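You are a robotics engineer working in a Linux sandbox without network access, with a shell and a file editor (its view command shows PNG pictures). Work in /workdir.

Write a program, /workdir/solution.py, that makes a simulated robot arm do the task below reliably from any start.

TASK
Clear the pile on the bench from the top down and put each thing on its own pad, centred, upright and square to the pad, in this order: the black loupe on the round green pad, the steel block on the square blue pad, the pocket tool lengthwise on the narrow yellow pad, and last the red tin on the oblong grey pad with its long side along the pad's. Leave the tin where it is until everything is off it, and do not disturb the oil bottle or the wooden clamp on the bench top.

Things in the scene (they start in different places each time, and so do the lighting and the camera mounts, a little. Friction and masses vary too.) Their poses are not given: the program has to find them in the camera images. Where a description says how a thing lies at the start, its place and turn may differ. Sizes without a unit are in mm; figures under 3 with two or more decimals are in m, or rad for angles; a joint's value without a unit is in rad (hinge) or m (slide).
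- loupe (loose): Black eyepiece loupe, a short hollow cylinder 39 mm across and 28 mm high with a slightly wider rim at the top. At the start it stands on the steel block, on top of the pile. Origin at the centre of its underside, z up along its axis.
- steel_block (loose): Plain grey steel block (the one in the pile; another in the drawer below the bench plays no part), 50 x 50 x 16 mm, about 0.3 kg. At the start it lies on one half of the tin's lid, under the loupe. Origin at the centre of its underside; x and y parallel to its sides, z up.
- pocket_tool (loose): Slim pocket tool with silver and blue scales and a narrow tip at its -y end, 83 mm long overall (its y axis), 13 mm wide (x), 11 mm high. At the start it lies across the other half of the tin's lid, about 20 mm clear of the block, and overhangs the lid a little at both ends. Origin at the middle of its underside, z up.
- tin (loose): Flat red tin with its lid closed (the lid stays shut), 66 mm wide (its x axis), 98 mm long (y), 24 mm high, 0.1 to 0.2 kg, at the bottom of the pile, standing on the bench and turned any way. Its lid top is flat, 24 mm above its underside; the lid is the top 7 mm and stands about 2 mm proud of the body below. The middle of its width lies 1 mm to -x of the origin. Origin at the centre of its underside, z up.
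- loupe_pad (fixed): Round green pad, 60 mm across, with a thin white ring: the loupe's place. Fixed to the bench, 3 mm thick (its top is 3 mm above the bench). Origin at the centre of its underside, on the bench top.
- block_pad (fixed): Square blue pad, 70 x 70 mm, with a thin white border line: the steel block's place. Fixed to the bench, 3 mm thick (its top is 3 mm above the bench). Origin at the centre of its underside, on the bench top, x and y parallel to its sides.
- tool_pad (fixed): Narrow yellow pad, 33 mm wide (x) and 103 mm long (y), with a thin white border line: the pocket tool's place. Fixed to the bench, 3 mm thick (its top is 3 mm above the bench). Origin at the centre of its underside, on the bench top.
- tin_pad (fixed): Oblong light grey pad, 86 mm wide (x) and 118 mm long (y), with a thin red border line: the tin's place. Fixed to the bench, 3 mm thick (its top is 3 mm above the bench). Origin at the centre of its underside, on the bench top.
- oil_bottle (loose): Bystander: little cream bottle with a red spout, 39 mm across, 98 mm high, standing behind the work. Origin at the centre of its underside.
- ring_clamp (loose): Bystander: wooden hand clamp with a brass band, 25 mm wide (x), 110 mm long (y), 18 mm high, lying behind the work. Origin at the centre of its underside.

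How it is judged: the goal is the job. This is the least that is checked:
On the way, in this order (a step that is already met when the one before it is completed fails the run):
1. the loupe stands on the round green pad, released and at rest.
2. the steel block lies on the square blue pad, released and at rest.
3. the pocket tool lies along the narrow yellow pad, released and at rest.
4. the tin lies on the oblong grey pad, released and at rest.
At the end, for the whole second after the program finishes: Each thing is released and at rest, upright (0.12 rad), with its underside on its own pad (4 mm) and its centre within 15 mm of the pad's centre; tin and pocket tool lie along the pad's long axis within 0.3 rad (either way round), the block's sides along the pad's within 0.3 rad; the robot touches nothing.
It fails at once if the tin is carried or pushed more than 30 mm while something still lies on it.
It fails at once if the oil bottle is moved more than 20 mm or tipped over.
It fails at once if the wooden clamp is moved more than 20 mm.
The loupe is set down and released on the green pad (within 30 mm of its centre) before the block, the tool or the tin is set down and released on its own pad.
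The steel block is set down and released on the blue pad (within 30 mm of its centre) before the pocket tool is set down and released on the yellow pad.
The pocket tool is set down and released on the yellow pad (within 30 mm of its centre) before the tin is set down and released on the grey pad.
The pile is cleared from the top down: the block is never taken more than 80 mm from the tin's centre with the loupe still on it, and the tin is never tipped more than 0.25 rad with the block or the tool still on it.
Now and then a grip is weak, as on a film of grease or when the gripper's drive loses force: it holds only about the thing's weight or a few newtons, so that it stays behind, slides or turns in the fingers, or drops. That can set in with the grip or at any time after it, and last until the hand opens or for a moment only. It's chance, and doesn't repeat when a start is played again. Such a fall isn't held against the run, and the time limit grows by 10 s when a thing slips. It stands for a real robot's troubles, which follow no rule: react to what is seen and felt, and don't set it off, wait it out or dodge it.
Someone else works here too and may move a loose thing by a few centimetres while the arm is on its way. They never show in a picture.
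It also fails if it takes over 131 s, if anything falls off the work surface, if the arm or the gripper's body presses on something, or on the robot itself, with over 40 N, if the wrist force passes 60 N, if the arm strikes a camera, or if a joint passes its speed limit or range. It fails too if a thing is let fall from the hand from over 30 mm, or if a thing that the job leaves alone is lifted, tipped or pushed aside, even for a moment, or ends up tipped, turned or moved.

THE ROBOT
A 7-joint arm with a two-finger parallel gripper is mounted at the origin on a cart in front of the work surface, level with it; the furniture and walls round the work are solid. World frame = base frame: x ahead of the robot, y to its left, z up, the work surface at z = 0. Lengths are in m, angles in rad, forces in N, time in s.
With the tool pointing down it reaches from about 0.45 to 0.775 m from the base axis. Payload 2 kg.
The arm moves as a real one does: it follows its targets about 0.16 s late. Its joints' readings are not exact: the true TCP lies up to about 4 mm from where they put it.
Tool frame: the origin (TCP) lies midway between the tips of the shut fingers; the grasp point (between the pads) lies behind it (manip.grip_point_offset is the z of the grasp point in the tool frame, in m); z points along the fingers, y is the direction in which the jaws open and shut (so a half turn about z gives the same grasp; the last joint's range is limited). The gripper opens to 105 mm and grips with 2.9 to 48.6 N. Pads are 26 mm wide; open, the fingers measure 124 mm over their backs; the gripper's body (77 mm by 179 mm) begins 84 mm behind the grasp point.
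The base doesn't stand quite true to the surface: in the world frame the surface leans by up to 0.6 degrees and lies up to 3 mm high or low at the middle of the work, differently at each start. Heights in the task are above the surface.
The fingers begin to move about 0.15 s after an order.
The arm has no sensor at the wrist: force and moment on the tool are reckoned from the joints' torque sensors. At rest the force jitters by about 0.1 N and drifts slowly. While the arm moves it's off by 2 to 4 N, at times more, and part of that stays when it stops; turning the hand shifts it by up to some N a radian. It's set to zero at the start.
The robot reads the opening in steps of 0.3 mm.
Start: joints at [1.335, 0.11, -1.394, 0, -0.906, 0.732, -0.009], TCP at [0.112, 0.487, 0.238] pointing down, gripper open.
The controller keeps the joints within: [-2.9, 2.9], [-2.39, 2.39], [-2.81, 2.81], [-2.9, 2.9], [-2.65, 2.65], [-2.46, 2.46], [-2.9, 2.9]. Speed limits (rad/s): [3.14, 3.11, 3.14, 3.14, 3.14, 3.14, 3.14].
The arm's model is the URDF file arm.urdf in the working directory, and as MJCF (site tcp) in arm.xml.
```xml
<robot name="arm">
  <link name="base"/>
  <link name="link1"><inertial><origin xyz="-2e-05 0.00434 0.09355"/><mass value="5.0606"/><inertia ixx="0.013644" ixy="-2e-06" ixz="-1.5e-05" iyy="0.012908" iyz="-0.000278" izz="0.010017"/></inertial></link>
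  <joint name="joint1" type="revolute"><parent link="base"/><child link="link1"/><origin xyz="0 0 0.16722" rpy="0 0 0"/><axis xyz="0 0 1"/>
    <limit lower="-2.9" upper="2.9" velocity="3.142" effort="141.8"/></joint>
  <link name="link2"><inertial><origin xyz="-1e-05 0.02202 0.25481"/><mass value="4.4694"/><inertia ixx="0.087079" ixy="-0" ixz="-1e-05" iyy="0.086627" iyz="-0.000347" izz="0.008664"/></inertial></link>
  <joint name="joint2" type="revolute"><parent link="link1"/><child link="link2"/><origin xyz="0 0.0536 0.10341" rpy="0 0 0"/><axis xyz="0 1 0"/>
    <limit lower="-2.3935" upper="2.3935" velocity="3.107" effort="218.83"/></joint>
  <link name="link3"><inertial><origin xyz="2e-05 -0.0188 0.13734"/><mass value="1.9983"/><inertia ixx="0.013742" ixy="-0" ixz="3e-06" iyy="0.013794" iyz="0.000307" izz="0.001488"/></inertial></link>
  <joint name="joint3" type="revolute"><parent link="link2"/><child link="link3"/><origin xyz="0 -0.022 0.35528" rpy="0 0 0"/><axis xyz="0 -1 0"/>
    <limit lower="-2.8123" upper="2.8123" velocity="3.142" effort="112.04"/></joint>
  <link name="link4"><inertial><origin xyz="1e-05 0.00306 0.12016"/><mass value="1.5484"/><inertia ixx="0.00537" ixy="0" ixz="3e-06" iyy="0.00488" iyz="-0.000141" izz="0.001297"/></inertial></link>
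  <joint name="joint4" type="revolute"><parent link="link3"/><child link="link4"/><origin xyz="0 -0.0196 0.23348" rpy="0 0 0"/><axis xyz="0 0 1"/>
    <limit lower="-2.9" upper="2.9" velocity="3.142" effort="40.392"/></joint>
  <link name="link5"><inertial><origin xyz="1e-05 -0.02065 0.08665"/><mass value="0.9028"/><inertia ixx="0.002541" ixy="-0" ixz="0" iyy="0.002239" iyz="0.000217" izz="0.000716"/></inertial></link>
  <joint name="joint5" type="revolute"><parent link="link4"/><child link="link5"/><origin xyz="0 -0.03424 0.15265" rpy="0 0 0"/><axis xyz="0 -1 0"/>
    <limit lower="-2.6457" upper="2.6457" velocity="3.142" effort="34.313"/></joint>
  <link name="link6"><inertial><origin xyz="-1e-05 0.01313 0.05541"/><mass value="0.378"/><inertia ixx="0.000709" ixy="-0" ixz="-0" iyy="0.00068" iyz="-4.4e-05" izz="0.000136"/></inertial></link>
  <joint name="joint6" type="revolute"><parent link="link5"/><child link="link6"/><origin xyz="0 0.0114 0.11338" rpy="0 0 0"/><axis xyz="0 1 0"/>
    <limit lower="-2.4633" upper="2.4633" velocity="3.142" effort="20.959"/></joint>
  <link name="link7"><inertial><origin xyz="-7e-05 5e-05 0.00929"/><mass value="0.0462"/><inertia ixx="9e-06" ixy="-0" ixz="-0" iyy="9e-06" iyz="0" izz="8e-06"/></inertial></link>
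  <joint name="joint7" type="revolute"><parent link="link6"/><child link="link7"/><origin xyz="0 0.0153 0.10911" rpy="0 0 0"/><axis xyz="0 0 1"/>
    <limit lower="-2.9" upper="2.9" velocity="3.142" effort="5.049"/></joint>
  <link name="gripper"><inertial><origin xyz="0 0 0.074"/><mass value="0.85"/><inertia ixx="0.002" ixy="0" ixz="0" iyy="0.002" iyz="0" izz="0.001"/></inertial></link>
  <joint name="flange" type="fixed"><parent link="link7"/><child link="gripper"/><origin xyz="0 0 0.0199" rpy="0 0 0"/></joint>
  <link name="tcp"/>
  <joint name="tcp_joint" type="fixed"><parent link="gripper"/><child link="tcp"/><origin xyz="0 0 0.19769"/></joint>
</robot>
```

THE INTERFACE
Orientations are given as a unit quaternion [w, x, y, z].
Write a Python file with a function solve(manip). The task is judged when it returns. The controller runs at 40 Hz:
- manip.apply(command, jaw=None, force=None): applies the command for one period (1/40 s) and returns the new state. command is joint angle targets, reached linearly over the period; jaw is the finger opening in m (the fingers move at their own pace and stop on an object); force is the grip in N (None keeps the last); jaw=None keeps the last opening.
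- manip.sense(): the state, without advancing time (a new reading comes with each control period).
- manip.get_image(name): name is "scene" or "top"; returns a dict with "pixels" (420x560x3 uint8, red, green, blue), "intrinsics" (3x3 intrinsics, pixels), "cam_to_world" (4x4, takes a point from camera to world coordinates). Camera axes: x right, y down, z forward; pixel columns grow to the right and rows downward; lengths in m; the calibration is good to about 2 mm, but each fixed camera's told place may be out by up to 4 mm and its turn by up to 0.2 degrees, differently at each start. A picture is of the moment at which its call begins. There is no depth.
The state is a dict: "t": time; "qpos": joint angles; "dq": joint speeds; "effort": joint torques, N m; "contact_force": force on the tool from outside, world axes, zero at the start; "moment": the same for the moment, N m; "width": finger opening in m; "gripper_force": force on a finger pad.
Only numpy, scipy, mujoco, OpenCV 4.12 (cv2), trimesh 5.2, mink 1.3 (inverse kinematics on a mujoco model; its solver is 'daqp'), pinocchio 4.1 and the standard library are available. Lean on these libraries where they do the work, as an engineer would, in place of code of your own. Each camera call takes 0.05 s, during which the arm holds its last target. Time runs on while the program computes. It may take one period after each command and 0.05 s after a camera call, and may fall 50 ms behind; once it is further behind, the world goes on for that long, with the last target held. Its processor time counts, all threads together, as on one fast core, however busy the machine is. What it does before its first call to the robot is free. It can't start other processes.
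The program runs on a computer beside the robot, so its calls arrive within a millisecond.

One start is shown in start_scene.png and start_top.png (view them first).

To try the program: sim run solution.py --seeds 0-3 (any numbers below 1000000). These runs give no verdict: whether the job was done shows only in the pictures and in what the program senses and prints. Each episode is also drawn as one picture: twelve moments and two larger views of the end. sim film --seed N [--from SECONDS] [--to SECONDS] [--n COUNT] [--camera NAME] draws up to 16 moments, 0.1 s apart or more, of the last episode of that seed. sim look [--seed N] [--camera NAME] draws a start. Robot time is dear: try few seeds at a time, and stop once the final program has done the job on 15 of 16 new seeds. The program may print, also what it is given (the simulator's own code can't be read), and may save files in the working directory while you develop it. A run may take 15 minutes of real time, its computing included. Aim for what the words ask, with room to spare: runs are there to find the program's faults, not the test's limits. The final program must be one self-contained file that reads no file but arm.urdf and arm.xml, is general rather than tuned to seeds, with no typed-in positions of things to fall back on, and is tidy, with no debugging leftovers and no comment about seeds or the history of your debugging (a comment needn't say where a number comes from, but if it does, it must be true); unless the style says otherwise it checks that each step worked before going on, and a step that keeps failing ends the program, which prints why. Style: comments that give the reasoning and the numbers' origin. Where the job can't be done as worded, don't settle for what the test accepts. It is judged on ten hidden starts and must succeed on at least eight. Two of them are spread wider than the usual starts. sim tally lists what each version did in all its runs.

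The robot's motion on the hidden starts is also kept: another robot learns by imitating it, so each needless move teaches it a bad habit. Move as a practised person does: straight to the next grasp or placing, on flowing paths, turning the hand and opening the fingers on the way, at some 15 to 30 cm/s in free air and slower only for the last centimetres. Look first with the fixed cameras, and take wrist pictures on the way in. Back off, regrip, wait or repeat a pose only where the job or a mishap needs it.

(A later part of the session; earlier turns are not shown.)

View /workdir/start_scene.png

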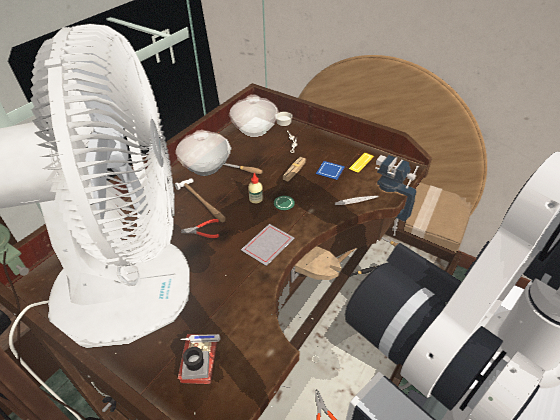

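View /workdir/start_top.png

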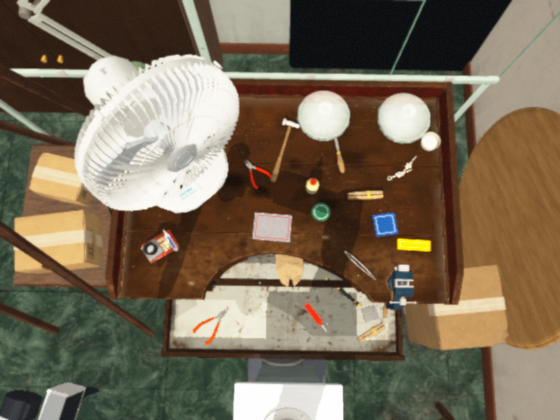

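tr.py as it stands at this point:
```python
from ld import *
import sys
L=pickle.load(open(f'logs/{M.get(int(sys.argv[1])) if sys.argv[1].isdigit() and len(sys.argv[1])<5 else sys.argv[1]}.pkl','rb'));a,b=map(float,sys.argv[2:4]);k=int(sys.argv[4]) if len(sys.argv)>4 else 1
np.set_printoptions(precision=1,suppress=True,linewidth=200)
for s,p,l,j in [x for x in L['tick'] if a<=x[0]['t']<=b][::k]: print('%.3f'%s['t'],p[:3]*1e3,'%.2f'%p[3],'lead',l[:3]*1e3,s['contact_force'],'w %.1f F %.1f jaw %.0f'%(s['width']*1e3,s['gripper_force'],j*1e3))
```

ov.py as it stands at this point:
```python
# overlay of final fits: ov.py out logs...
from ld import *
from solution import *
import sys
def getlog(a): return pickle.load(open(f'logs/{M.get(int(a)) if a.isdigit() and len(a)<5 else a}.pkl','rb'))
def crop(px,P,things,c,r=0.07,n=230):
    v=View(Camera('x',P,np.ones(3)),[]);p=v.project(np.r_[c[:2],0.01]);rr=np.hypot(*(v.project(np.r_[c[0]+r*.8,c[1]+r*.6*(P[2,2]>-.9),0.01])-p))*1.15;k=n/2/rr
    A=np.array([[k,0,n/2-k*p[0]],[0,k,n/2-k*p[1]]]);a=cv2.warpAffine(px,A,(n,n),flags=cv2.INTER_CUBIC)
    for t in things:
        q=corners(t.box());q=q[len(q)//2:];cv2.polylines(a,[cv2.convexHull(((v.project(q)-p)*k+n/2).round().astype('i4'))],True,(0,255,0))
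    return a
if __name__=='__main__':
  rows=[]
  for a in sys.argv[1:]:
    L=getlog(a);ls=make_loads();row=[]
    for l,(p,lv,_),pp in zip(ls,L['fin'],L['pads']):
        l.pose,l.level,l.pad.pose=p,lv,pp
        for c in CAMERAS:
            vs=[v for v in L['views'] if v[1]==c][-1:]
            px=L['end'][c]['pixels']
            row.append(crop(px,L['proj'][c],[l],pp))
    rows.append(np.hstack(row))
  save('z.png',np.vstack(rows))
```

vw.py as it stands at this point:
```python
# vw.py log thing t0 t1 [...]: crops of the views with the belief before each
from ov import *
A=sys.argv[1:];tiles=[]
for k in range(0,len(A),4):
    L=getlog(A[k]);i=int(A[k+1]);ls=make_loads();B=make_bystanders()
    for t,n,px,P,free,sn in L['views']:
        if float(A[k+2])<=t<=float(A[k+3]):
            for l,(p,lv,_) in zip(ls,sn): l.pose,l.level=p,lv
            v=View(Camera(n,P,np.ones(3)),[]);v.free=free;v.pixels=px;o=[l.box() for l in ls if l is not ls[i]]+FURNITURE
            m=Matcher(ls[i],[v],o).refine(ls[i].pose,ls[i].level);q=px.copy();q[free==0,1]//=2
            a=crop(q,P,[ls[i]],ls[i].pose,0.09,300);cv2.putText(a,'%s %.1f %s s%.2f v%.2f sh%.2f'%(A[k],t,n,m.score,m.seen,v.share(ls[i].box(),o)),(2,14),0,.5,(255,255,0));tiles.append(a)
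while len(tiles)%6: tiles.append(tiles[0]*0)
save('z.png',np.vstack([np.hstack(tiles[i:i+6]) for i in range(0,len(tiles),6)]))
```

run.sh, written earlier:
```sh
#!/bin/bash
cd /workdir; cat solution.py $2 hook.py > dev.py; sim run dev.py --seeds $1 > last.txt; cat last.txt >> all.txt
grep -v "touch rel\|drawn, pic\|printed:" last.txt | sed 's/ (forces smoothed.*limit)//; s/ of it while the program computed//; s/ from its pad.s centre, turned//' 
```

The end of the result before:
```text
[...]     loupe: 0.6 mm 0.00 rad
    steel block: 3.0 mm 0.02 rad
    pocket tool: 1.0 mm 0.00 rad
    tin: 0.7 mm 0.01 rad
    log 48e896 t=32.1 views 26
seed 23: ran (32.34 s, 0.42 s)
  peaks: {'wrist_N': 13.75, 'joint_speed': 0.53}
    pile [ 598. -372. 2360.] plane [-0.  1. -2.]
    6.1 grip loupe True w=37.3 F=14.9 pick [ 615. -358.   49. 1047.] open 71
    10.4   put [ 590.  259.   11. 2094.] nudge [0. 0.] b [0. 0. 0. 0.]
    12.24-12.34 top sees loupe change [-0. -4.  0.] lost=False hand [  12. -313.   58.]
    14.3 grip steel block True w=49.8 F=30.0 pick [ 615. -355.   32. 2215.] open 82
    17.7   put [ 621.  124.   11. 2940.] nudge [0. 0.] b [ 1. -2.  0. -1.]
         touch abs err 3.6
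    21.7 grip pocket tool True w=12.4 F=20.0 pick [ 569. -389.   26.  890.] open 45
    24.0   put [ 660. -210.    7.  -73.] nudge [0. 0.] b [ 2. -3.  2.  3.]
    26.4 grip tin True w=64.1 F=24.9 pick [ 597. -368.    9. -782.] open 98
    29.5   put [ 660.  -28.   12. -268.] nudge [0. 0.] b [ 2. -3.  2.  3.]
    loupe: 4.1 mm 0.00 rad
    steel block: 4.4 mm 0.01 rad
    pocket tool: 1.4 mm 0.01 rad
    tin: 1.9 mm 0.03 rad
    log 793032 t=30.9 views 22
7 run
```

```bash
cd /workdir; python tr.py 22 9.5 11.0 3 | cut -c1-120; echo; python tr.py 20 25.0 26.6 3 | cut -c1-120
cat > inj1.py <<'E'

def inject(manip,J):
    # emulate someone moving things: spoil the belief when the hand gets within some distance
    rng=np.random.default_rng();done=set();ot=Job.tick;orr=Job.reach;cur=[None,0]
    def reach(s,l): cur[:]=l,rng.uniform(.12,.3);r=orr(s,l);cur[0]=None;return r
    def tick(s):
        l=cur[0]
        if l and l.name not in done and np.hypot(*(s.arm.pose()-np.r_[l.pose,0])[:2])<cur[1]:
            done.add(l.name);a=rng.uniform(0,6.28);d=np.r_[rng.uniform(.025,.04)*np.array([np.cos(a),np.sin(a)]),rng.uniform(-.3,.3)]
            for t in s.loads[s.loads.index(l):]: t.pose=t.pose+d
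            print('%.1f INJECT'%s.arm.state['t'],l.name,d.round(3),round(cur[1],2))
        ot(s)
    Job.tick=tick;Job.reach=reach
E
cat > inj2.py <<'E'

def inject(manip,J):
    # emulate a drop in mid-carry: the fingers part for a moment
    rng=np.random.default_rng();oc=Job.carry;done=set();st={'t':None};real=manip.apply
    class W:
        def __getattr__(s,n): return getattr(manip,n)
        def apply(s,q,jaw=None,force=None):
            a=J[0].arm
            if st['t'] is not None and a.state['t']>st['t'] and (st['n'] or a.pose()[2]-st['l'].tip_height<.03):
                st['n']+=1
                if st['n']==1: print('%.1f INJECT drop'%a.state['t'],st['l'].name,(a.pose()*1e3).round())
                if st['n']<6: jaw=st['w']+.003
                else: st['t']=None
            return real(q,jaw,force)
    J_init=Job.__init__
    def init(s,m): J_init(s,m);s.arm.manip=W()
    Job.__init__=init
    def carry(s,l,p):
        if l.name not in done:
            done.add(l.name);st.update(t=s.arm.state['t']+.6+rng.uniform(.1,.6)*np.hypot(*(p.spot-l.pose[:2]))/.27,n=0,l=l,w=s.arm.state['width'])
        r=oc(s,l,p);st['t']=None;return r
    Job.carry=carry
E
./run.sh 30-32 inj1.py | grep -v " put \|touch"; ./run.sh 33-35 inj2.py | grep -v " put \|touch"
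```

```text
9.500 [655.  124.6  17.3] 1.83 lead [654.6 124.6  11. ] [1.7 1.2 0.6] w 37.6 F 15.0 jaw 0
9.575 [654.9 124.8  15.7] 1.83 lead [654.6 124.6   9.7] [1.4 1.6 0.5] w 37.6 F 15.0 jaw 0
9.650 [654.9 124.9  14.3] 1.83 lead [654.6 124.6   8.3] [0.7 1.4 0.6] w 37.6 F 15.0 jaw 0
9.725 [654.8 124.8  12.9] 1.83 lead [654.6 124.6   7. ] [0.5 1.4 0.7] w 37.6 F 15.0 jaw 0
9.800 [654.7 124.8  11.5] 1.83 lead [654.6 124.6   5.6] [0.3 1.6 0.6] w 37.6 F 15.0 jaw 0
9.875 [654.7 124.8  10.1] 1.83 lead [654.6 124.6   4.3] [0.3 1.6 2.3] w 37.6 F 15.0 jaw 0
9.950 [654.9 124.9   9. ] 1.83 lead [654.6 124.6   2.9] [0.6 1.6 2.8] w 37.6 F 15.0 jaw 0
10.025 [655.1 124.9   7.7] 1.83 lead [654.6 124.6   1.6] [1.  1.4 2.6] w 37.6 F 15.0 jaw 0
10.100 [655.  124.9   6.3] 1.83 lead [654.6 124.6   0.2] [1.3 1.1 2.6] w 37.6 F 15.0 jaw 0
10.175 [654.8 124.8   4.7] 1.83 lead [654.6 124.6  -1.1] [0.7 2.  0.6] w 37.3 F 15.0 jaw 0
10.250 [654.4 124.8   3. ] 1.83 lead [654.6 124.6  -2.5] [0.6 1.2 0.8] w 37.3 F 15.0 jaw 0
10.325 [655.4 124.9   2.9] 1.83 lead [655.  124.9   2.9] [ 0.6  0.9 10.4] w 37.3 F 18.6 jaw 48
10.400 [655.9 125.    2.8] 1.83 lead [655.  124.9   2.9] [ 0.5  0.7 13.6] w 37.3 F 19.5 jaw 48
10.475 [655.9 125.1   2.9] 1.83 lead [655.  124.9   2.9] [-0.1  4.6 13.4] w 38.6 F 6.3 jaw 48
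10.550 [655.8 125.4   2.8] 1.83 lead [655.  124.9   9.4] [-0.3  4.6 12. ] w 45.1 F 5.6 jaw 48
10.675 [655.7 125.8   2.8] 1.83 lead [654.9 125.   22.4] [-0.9  5.9 11.5] w 47.3 F 5.4 jaw 48
10.750 [655.7 125.9   2.8] 1.83 lead [654.8 125.2  32.1] [-0.8  5.8 11.6] w 47.6 F 5.4 jaw 48
10.825 [655.6 125.9   2.9] 1.83 lead [654.6 125.5  41.8] [2.4 5.8 6. ] w 47.6 F 2.5 jaw 48
10.900 [652.7 125.2   4.7] 1.83 lead [654.  122.3  49.1] [ 0.  -0.  -0.3] w 47.6 F 0.0 jaw 48
10.975 [651.  124.9  12.3] 1.83 lead [651.8 108.5  49.4] [-0.7  0.8 -0.6] w 47.6 F 0.0 jaw 48

25.008 [463.8 287.9  17.6] 3.16 lead [463.9 288.2  11.3] [-2.2  0.5  2.5] w 63.1 F 25.1 jaw 0
25.083 [464.2 288.2  16.6] 3.16 lead [463.9 288.2  10. ] [-2.  -0.2  4.3] w 63.1 F 25.0 jaw 0
25.158 [464.4 288.4  15.3] 3.16 lead [463.9 288.2   8.6] [-1.7  0.3  4.3] w 63.4 F 25.0 jaw 0
25.233 [464.6 288.6  13.8] 3.16 lead [463.9 288.2   7.3] [-0.8  1.2  4.8] w 63.4 F 25.0 jaw 0
25.308 [464.7 288.7  12.3] 3.16 lead [463.9 288.2   5.9] [0.1 1.3 4.2] w 63.4 F 25.0 jaw 0
25.383 [464.8 288.8  10.8] 3.16 lead [463.9 288.2   4.6] [0.4 0.7 4.4] w 63.4 F 25.0 jaw 0
25.458 [464.7 288.7   9.3] 3.16 lead [463.9 288.2   3.2] [0.3 0.6 4. ] w 63.4 F 25.0 jaw 0
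25.533 [464.4 288.5   7.8] 3.16 lead [463.9 288.2   1.9] [0.2 1.1 4. ] w 63.4 F 25.0 jaw 0
25.608 [464.2 288.4   6.3] 3.16 lead [463.9 288.2   0.5] [-0.3  0.8  2.5] w 63.4 F 26.1 jaw 0
25.683 [463.9 288.2   4.8] 3.16 lead [463.9 288.2  -0.8] [0.3 0.4 3.5] w 63.4 F 25.0 jaw 0
25.758 [463.9 288.2   3.5] 3.16 lead [463.9 288.2  -2.2] [0.5 0.6 3.7] w 63.4 F 25.0 jaw 0
25.833 [464.  288.2   2.4] 3.16 lead [463.9 288.2  -3.5] [-0.6 -0.1 13.5] w 63.1 F 31.9 jaw 0
25.908 [464.3 288.4   2.4] 3.16 lead [464.  288.2   2.4] [-1.9 -0.7 21.6] w 63.1 F 35.3 jaw 74
25.983 [464.3 288.4   2.4] 3.16 lead [464.  288.2   2.4] [-2.  -0.7 22. ] w 63.1 F 35.5 jaw 74
26.058 [467.2 288.6   2.7] 3.16 lead [464.  288.2   2.4] [ 8.7 -3.1 20.6] w 69.7 F 10.2 jaw 74
26.133 [468.8 288.7   2.8] 3.16 lead [464.  288.2  12.2] [10.2 -3.9 21.6] w 72.8 F 10.5 jaw 74
26.208 [469.1 288.7   2.9] 3.16 lead [464.  288.2  21.9] [10.9 -4.2 21.8] w 73.4 F 10.5 jaw 74
26.283 [469.2 288.7   2.9] 3.16 lead [464.  288.2  31.7] [10.7 -4.2 19.2] w 73.7 F 9.2 jaw 74
26.358 [467.9 288.4   3. ] 3.16 lead [464.  288.2  41.4] [-0.4  1.5  0.9] w 73.7 F 0.0 jaw 74
26.433 [462.1 284.8   5.2] 3.16 lead [463.5 283.2  51.2] [-1.9  0.2  0.2] w 73.7 F 0.0 jaw 74
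26.508 [460.6 283.8  12.9] 3.16 lead [462.8 275.2  60.9] [-1.2  0.3 -1.3] w 73.7 F 0.0 jaw 74
26.583 [462.2 285.1  24.8] 3.16 lead [462.1 267.2  70.7] [-1.4  0.5  1. ] w 73.7 F 0.0 jaw 74
seed 30: ran (36.86 s, 1.71 s)
  peaks: {'wrist_N': 21.9, 'joint_speed': 0.57}
    pile [690. -45. 811.] plane [-0.  2. -4.]
    3.0 INJECT loupe [-0.017  0.029 -0.186] 0.21
    the loupe has moved by 34 mm
    the fingers have met something above the loupe
    4.3 RECOVER ['loupe']
    5.88-5.88 top sees steel block change [ 16. -28. 222.] lost=False hand [-134. -155.  120.]
    5.88-5.88 top sees pocket tool change [ 18. -29. 186.] lost=True hand [-175. -114.  120.]
    7.44-7.44 top sees tin change [ 18. -29. 161.] lost=False hand [-229. -191.  120.]
    7.4 found [('[670. -22.   0.]', 40), ('[669. -26. 737.]', 24), ('[ 712.  -67. 2368.]', 24), ('[691. -45. 787.]', 0)]
    10.8 grip loupe True w=37.3 F=15.0 pick [ 670.  -22.   49. 1571.] open 71
    15.1 INJECT steel block [ 0.02  -0.027  0.139] 0.24
    the steel block has moved by 33 mm
    the steel block has moved by 33 mm
    15.00-15.30 top sees steel block change [ 0. -0.  5.] lost=True hand [ -73. -248.   56.]
    15.00-15.30 top sees tin change [ 20. -27. 139.] lost=False hand [ -94. -230.   56.]
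    15.4 RECOVER ['steel block']
    16.65-16.65 top sees tin change [ -20.   27. -152.] lost=False hand [-193.  -86.  120.]
    16.6 found [('[ 570. -355. -524.]', 3), ('[670. -27. 691.]', 24), ('[ 711.  -68. 2333.]', 24), ('[691. -45. 773.]', 0)]
    19.0 grip steel block True w=49.8 F=29.9 pick [670. -27.  32. 687.] open 82
    21.1 INJECT pocket tool [ 0.018  0.02  -0.029] 0.27
    the pocket tool has moved by 27 mm
    21.13-21.31 top sees pocket tool change [-19. -20.  13.] lost=False hand [-133.  144.   10.]
    the pocket tool has moved by 28 mm
    21.81-21.88 scene sees steel block change [-1.  4. -2.] lost=False hand [ 23. -25.  46.]
    24.2 grip pocket tool True w=12.4 F=20.0 pick [ 706.  -72.   26. 2335.] open 45
    27.83-28.01 top sees tin change [-21. -18.  70.] lost=False hand [-262.  430.    5.]
    the tin has moved by 28 mm
    29.4 INJECT tin [-0.034 -0.005  0.246] 0.24
    the tin has moved by 34 mm
    29.36-29.53 top sees pocket tool change [ 4. -3.  8.] lost=False hand [ 130. -239.   42.]
    the tin has moved by 34 mm
    31.6 grip tin True w=63.8 F=25.0 pick [ 687.  -43.    9. 3955.] open 98
    loupe: 1.2 mm 0.00 rad
    steel block: 2.5 mm 0.01 rad
    pocket tool: 4.4 mm 0.00 rad
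    tin: 0.8 mm 0.00 rad
    log fe5876 t=35.5 views 36
seed 31: ran (7.24 s, 0.89 s)
  peaks: {'wrist_N': 1.07, 'joint_speed': 0.19}
    pile [ 578.   83. 3037.] plane [ 0.  1. -0.]
    2.4 INJECT loupe [-0.031 -0.013  0.293] 0.23
    the loupe has moved by 33 mm
    the loupe has moved by 33 mm
    2.42-2.75 top sees loupe change [30. 12.  0.] lost=False hand [-103.  184.  143.]
    2.42-2.75 top sees steel block change [  30.   13. -284.] lost=True hand [-106.  188.  143.]
    2.42-2.75 top sees pocket tool change [  31.   13. -294.] lost=True hand [-111.  131.  143.]
    2.42-2.75 top sees tin change [0. 0. 0.] lost=True hand [-109.  165.  143.]
    2.8 RECOVER ['steel block', 'pocket tool', 'tin']
    4.30-4.30 top sees loupe change [ 0. -0.  0.] lost=True hand [ -91. -183.  121.]
    stopped: cannot find the loupe and the pocket tool and the tin lying upright on the bench
    log 7b8d3e t=5.4 views 10
seed 32: ran (16.77 s, 1.79 s)
  peaks: {'wrist_N': 13.56, 'joint_speed': 0.39}
    pile [573. 314. 391.] plane [ 1.  1. -1.]
    1.8 INJECT loupe [ 0.003  0.027 -0.211] 0.25
    the loupe has moved by 27 mm
    the loupe has moved by 27 mm
    1.88-2.17 top sees loupe change [ -3. -27.   0.] lost=False hand [-212.   42.  161.]
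    1.88-2.17 top sees steel block change [ -3. -26. 165.] lost=False hand [-215.   38.  161.]
    1.88-2.17 top sees pocket tool change [ -3. -27. 210.] lost=True hand [-239.   92.  161.]
    1.88-2.17 top sees tin change [ -8. -10. 147.] lost=False hand [-226.   61.  161.]
    2.3 RECOVER ['pocket tool']
    4.22-4.22 top sees tin change [  5. -18. 111.] lost=False hand [ -29. -327.  121.]
    4.2 found [('[ 560.  332. -211.]', 40), ('[563. 338. 294.]', 24), ('[ 586.  282. 2030.]', 24), ('[574. 313. 438.]', 0)]
    7.3 grip loupe True w=37.6 F=15.0 pick [ 560.  332.   49. 2145.] open 71
    10.8 INJECT steel block [ 0.006  0.037 -0.093] 0.14
    the steel block has moved by 37 mm
    the steel block has moved by 37 mm
    10.90-11.20 scene sees steel block change [ -6. -36.  77.] lost=True hand [  19. -135.   62.]
    10.90-11.20 scene sees pocket tool change [ -5. -36.  93.] lost=True hand [ -5. -81.  62.]
    10.90-11.20 scene sees tin change [0. 0. 0.] lost=True hand [   8. -112.   62.]
    11.3 RECOVER ['steel block', 'pocket tool', 'tin']
    14.32-14.32 top sees steel block change [ -8.  17. -74.] lost=False hand [ -85. -353.  120.]
    stopped: cannot find the pocket tool and the tin lying upright on the bench
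    log 9e11dc t=14.3 views 23
3 run
seed 33: ran (15.22 s, 0.42 s)
  peaks: {'wrist_N': 32.62, 'joint_speed': 0.27}
    pile [ 562. -314.  513.] plane [ 0. -2.  1.]
    6.0 grip loupe True w=37.3 F=15.0 pick [ 573. -331.   49. 1309.] open 71
    8.7 INJECT drop loupe [ 685.  182.   38. 2089.]
    the loupe has slipped out of the fingers
    10.6 RECOVER ['loupe']
    stopped: cannot find the loupe lying upright on the bench
    log cdb3b6 t=13.8 views 15
seed 34: ran (38.34 s, 0.44 s)
  peaks: {'wrist_N': 41.3, 'joint_speed': 0.41}
    pile [ 614. -250. 1878.] plane [-0. -1.  1.]
    5.7 grip loupe True w=37.6 F=15.0 pick [ 637. -243.   49. 1309.] open 71
    7.1 INJECT drop loupe [ 650.  -96.   38. 1568.]
    8.47-8.54 scene sees loupe change [ 8. -4.  0.] lost=False hand [ -3. -63.  61.]
    9.8 grip steel block True w=49.8 F=30.0 pick [ 638. -243.   32. 2069.] open 82
    12.3 INJECT drop steel block [ 463. -415.   37. 1602.]
    the steel block has slipped out of the fingers
    13.8 RECOVER ['steel block']
    15.3 found [('[658. -99. 261.]', 3), ('[ 466. -408. 1608.]', 3), ('[ 583. -259.  326.]', 24), ('[ 614. -250. 1878.]', 0)]
    19.1 grip pocket tool True w=12.4 F=20.0 pick [ 582. -251.   26. 3467.] open 45
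    20.7 INJECT drop pocket tool [ 580.   64.   27. 3364.]
    the pocket tool has slipped out of the fingers
    21.5 RECOVER ['pocket tool']
    23.7 found [('[657. -99. 261.]', 3), ('[ 466. -408. 1608.]', 3), ('[570. 123. 172.]', 0), ('[ 614. -250. 1878.]', 0)]
    26.7 grip pocket tool True w=12.4 F=20.0 pick [ 567.  132.    2. 3314.] open 45
    33.1 grip tin True w=63.8 F=25.0 pick [ 616. -248.    9. 1930.] open 98
    35.1 INJECT drop tin [ 673.   47.   38. 3418.]
    36.57-36.72 scene sees tin change [-0. -7. 15.] lost=False hand [-0.  1. 86.]
    loupe: 7.2 mm 0.00 rad
    steel block: 8.8 mm 0.01 rad
    pocket tool: 2.0 mm 0.00 rad
    tin: 8.2 mm 0.01 rad
    log eee157 t=36.9 views 31
seed 35: ran (44.85 s, 0.97 s)
  peaks: {'wrist_N': 38.31, 'joint_speed': 0.48}
    pile [575. -90. 882.] plane [ 1. -0.  2.]
    5.2 grip loupe True w=37.3 F=15.0 pick [ 590. -108.   49. 1309.] open 71
    7.4 INJECT drop loupe [ 570.  254.   39. 1827.]
    8.86-8.96 scene sees loupe change [-2. -6.  0.] lost=False hand [   9. -116.   56.]
    10.8 grip steel block True w=49.8 F=29.9 pick [ 594. -106.   32. 1018.] open 82
    12.0 INJECT drop steel block [ 689. -124.   37.  302.]
    the steel block has slipped out of the fingers
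    13.5 RECOVER ['steel block']
    15.4 found [('[569. 252. 523.]', 3), ('[ 686. -129.  249.]', 3), ('[ 550.  -68. 5514.]', 24), ('[575. -90. 882.]', 0)]
    18.5 grip pocket tool True w=12.4 F=20.0 pick [ 554.  -59.   26. -768.] open 45
    20.9 INJECT drop pocket tool [ 507.  409.   32. -337.]
    the pocket tool has slipped out of the fingers
    22.2 RECOVER ['pocket tool']
    24.3 found [('[569. 252. 523.]', 3), ('[ 686. -129.  245.]', 3), ('[ 526.  421. 6029.]', 0), ('[575. -90. 897.]', 0)]
    27.4 grip pocket tool True w=12.4 F=19.8 pick [ 529.  432.    2. -258.] open 45
    32.6 grip tin True w=63.8 F=25.0 pick [574. -87.   9. 902.] open 98
    33.6 INJECT drop tin [ 590. -214.   37.  511.]
    the tin has slipped out of the fingers
    35.0 RECOVER ['tin']
    36.9 found [('[569. 252. 523.]', 3), ('[ 686. -129.  249.]', 3), ('[ 508.  419. 5955.]', 3), ('[ 566. -272.  362.]', 3)]
    40.1 grip tin True w=63.8 F=25.0 pick [ 564. -268.   12.  365.] open 98
    loupe: 5.9 mm 0.00 rad
    steel block: 7.3 mm 0.06 rad
    pocket tool: 0.5 mm 0.02 rad
    tin: 1.9 mm 0.02 rad
    log 83c46d t=43.5 views 44
3 run
```

```bash
cd /workdir; python tr.py cdb3b6 8.6 10.8 3 | cut -c1-120; echo; python tr.py eee157 20.7 21.6 3 | cut -c1-120;  python tr.py eee157 12.3 14 4 | cut -c1-120; python - <<'E'
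from ov import *
for a in('eee157','83c46d'):
    L=getlog(a);print([(round(s['t'],2),round(s['contact_force'][2])) for s,*_ in L['tick'] if np.linalg.norm(s['contact_force'])>28][::4])
E
python vw.py cdb3b6 0 10.5 14
```

View /workdir/z.png

```text
8.600 [683.5 173.1  42.4] 2.08 lead [686.  184.9  30.2] [ 0.2 -0.3  0.9] w 37.3 F 15.0 jaw 0
8.675 [684.9 179.3  40.1] 2.09 lead [686.  184.9  27.5] [ 1.1 -1.2  0.1] w 37.3 F 15.0 jaw 0
8.750 [685.5 182.7  37. ] 2.09 lead [686.  184.9  24.9] [ 0.7 -1.8 -1.1] w 37.3 F 15.0 jaw 0
8.825 [685.  183.7  33.8] 2.09 lead [686.  184.9  22.3] [ 0.9 -2.1 -2.3] w 37.3 F 15.0 jaw 0
8.900 [684.9 183.9  31.5] 2.09 lead [686.  184.9  19.7] [ 0.1 -2.6 -1.3] w 38.3 F 0.0 jaw 0
8.975 [686.3 184.2  29.7] 2.09 lead [686.  184.9  18. ] [-0.6 -1.9 -1. ] w 39.8 F 0.0 jaw 0
9.050 [687.7 184.6  28. ] 2.09 lead [686.  184.9  16.6] [-0.6 -2.4 -1.5] w 36.4 F 0.0 jaw 0
9.125 [688.2 184.8  27. ] 2.09 lead [686.  184.9  16.2] [-3.3 -2.2 16.3] w 31.7 F 15.5 jaw 0
9.200 [688.7 184.9  26.9] 2.09 lead [686.  184.9  16.2] [-4.9 -1.4 20.4] w 31.7 F 15.9 jaw 0
9.275 [689.4 185.4  26.8] 2.09 lead [686.  184.9  16.2] [-5.5 -1.8 26.2] w 32.0 F 16.4 jaw 0
9.350 [690.8 185.9  26.7] 2.09 lead [686.  184.9  16.2] [-4.1 -1.9 27.1] w 32.0 F 15.0 jaw 0
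9.425 [691.8 186.1  26.6] 2.09 lead [686.  184.9  16.2] [-3.1 -2.  27. ] w 32.0 F 15.1 jaw 0
9.500 [692.3 186.3  26.6] 2.09 lead [686.  184.9  15.3] [-2.7 -1.4 27.2] w 32.0 F 15.0 jaw 0
9.575 [692.5 186.3  26.6] 2.09 lead [686.  184.9  12.7] [-2.5 -1.2 27.4] w 32.0 F 15.0 jaw 0
9.650 [692.6 186.4  26.6] 2.09 lead [686.  184.9  10.1] [-2.7 -0.9 28.1] w 32.0 F 15.0 jaw 0
9.725 [692.9 186.5  26.5] 2.09 lead [686.  184.9   7.4] [-2.8 -1.  29.4] w 32.0 F 15.2 jaw 0
9.800 [694.4 186.8  26.1] 2.09 lead [686.  184.9   5. ] [-0.9 -1.6 28.5] w 32.0 F 15.2 jaw 0
9.875 [696.6 187.4  25.4] 2.09 lead [686.  184.9   5. ] [ 0.6  0.2 30.5] w 32.0 F 15.3 jaw 0
9.950 [699.  187.9  24. ] 2.09 lead [686.  184.9   5. ] [ 4.5 -0.6 31.9] w 31.7 F 15.4 jaw 0
10.025 [701.  188.6  22.3] 2.09 lead [686.  184.9   5. ] [ 6.2  4.8 27.5] w 31.4 F 15.0 jaw 0
10.100 [696.3 187.4  15.8] 2.09 lead [686.  184.9   5. ] [-0.1 -0.4  0.5] w 23.3 F 0.0 jaw 0
10.175 [690.8 185.9   8.7] 2.09 lead [694.1 186.8  12.9] [-0.8  0.1 -0.9] w 5.0 F 0.0 jaw 49
10.250 [688.7 185.4   6.4] 2.09 lead [694.1 186.8  12.9] [-1.   0.5 -0.8] w 0.9 F 0.0 jaw 49
10.325 [691.  186.    8.1] 2.09 lead [694.1 186.8  12.9] [-0.3  1.  -0.7] w 4.4 F 0.0 jaw 49
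10.400 [692.9 186.5   9.8] 2.10 lead [694.1 186.8  12.9] [0.6 1.1 0.3] w 15.2 F 0.0 jaw 49
10.475 [692.9 186.9   9.8] 2.10 lead [694.1 186.8  12.9] [-0.3  0.1 -1. ] w 28.0 F 0.0 jaw 49
10.550 [693.7 188.4  10.6] 2.10 lead [694.1 186.8  12.9] [ 0.6  0.5 -1.1] w 41.1 F 0.0 jaw 49
10.625 [693.6 189.1  11.3] 2.10 lead [694.1 186.8  19.4] [ 0.5  0.1 -0.7] w 47.3 F 0.0 jaw 49
10.700 [693.5 189.4  12. ] 2.10 lead [694.1 186.8  29.2] [ 0.6  0.4 -0.6] w 48.5 F 0.0 jaw 49
10.775 [693.7 189.1  12.8] 2.10 lead [694.1 186.8  38.9] [ 0.8  0.2 -1. ] w 48.8 F 0.0 jaw 49

20.717 [580.9  57.2  26.7] 3.37 lead [567.2 140.8  24. ] [ 0.6 -1.1  0. ] w 12.4 F 20.0 jaw 0
20.792 [578.6  77.3  26.7] 3.36 lead [562.  160.4  24. ] [ 0.2  0.5 -0.6] w 12.4 F 20.0 jaw 0
20.867 [575.5  97.3  26.6] 3.35 lead [555.8 179.7  24. ] [ 0.1  0.5 -1.1] w 12.4 F 20.0 jaw 0
20.942 [571.8 117.2  26.6] 3.35 lead [548.9 198.7  24. ] [ 0.8  0.9 -1.1] w 14.3 F 0.0 jaw 0
21.017 [567.4 136.9  26.5] 3.34 lead [541.  217.4  24. ] [ 1.8  0.6 -0.6] w 15.2 F 0.0 jaw 0
21.092 [562.3 156.5  26.5] 3.33 lead [532.2 235.6  24. ] [ 0.4 -0.  -0. ] w 8.4 F 0.0 jaw 0
21.167 [556.6 175.9  26.6] 3.33 lead [532.2 235.6  24. ] [ 0.3  0.2 -1.1] w 1.9 F 0.0 jaw 0
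21.242 [549.9 194.8  26.8] 3.32 lead [532.2 235.6  24. ] [ 0.8  0.5 -0.7] w 0.3 F 0.0 jaw 0
21.317 [543.1 212.2  26.8] 3.31 lead [532.2 235.6  24. ] [-0.5  1.5 -1.3] w 0.3 F 0.0 jaw 0
21.392 [537.3 225.4  26.9] 3.31 lead [532.2 235.6  24. ] [-0.   1.3 -0.5] w 0.3 F 0.0 jaw 0
21.467 [533.8 232.9  26.6] 3.31 lead [532.2 235.6  24. ] [-0.2  1.1 -0. ] w 0.3 F 0.0 jaw 0
21.542 [532.5 235.3  25.9] 3.31 lead [532.2 235.6  30.5] [ 0.4  1.  -0.8] w 0.3 F 0.0 jaw 0
12.317 [ 463.3 -414.7   32.1] 1.60 lead [ 463.4 -414.9   16.5] [ 0.3 -0.  -4.6] w 49.8 F 30.0 jaw 0
12.417 [ 463.1 -414.5   24.6] 1.60 lead [ 463.4 -414.9   14.7] [ 1.1  0.4 -4.1] w 49.8 F 30.0 jaw 0
12.517 [ 463.6 -415.    20.5] 1.60 lead [ 463.4 -414.9   12.9] [ 0.7  0.4 -1.4] w 52.2 F 0.0 jaw 0
12.617 [ 463.9 -415.2   17.9] 1.60 lead [ 463.4 -414.9   11.1] [ 0.6 -0.1 -0.8] w 45.7 F 0.0 jaw 0
12.717 [ 464.  -415.2   17.3] 1.60 lead [ 463.4 -414.9   11.1] [ 0.   4.2 15. ] w 29.9 F 8.2 jaw 0
12.817 [ 464.6 -415.7   17.1] 1.60 lead [ 463.4 -414.9   11.1] [-0.3  5.2 23.1] w 12.4 F 12.2 jaw 0
12.917 [ 465.3 -416.4   17.1] 1.60 lead [ 463.4 -414.9   11.1] [-0.1  4.9 26.9] w 1.9 F 14.3 jaw 0
13.017 [ 465.4 -416.5   17.1] 1.60 lead [ 463.4 -414.9   11.1] [-0.6  5.5 28.2] w 0.6 F 15.0 jaw 0
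13.117 [ 465.4 -416.5   17.1] 1.60 lead [ 463.4 -414.9    7.6] [-0.5  5.4 28.4] w 0.6 F 15.1 jaw 0
13.217 [ 465.4 -416.5   17.1] 1.60 lead [ 463.4 -414.9    5. ] [-0.7  5.7 30.6] w 0.6 F 16.1 jaw 0
13.317 [ 465.4 -416.5   17. ] 1.60 lead [ 465.4 -416.5   17.1] [-2.5  7.2 40.4] w 0.6 F 21.1 jaw 60
13.417 [ 465.9 -417.    17.2] 1.60 lead [ 465.4 -416.5   17.1] [-1.2  2.4 16. ] w 0.3 F 8.8 jaw 60
13.517 [ 466.6 -417.9   17.3] 1.60 lead [ 465.4 -416.5   17.1] [ 1.7 -2.3 10. ] w 11.2 F 5.9 jaw 60
13.617 [ 466.9 -418.2   17.4] 1.60 lead [ 465.4 -416.5   17.1] [ 1.8 -2.5  9.9] w 27.7 F 5.7 jaw 60
13.717 [ 467.  -418.3   17.5] 1.60 lead [ 465.4 -416.5   17.1] [ 1.7 -2.6 10.3] w 45.1 F 5.9 jaw 60
13.817 [ 467.1 -418.4   17.6] 1.60 lead [ 465.4 -416.5   20.3] [ 1.6 -2.5 10.4] w 57.8 F 6.1 jaw 60
13.917 [ 467.1 -418.4   17.6] 1.60 lead [ 465.4 -416.5   33.3] [ 1.8 -2.5 10.1] w 59.7 F 6.0 jaw 60
[(12.94, 28), (13.04, 28), (13.14, 29), (13.24, 32), (13.34, 41)]
[(12.66, 28), (12.76, 28), (12.86, 28), (12.96, 33), (13.06, 40), (21.92, 35)]
```

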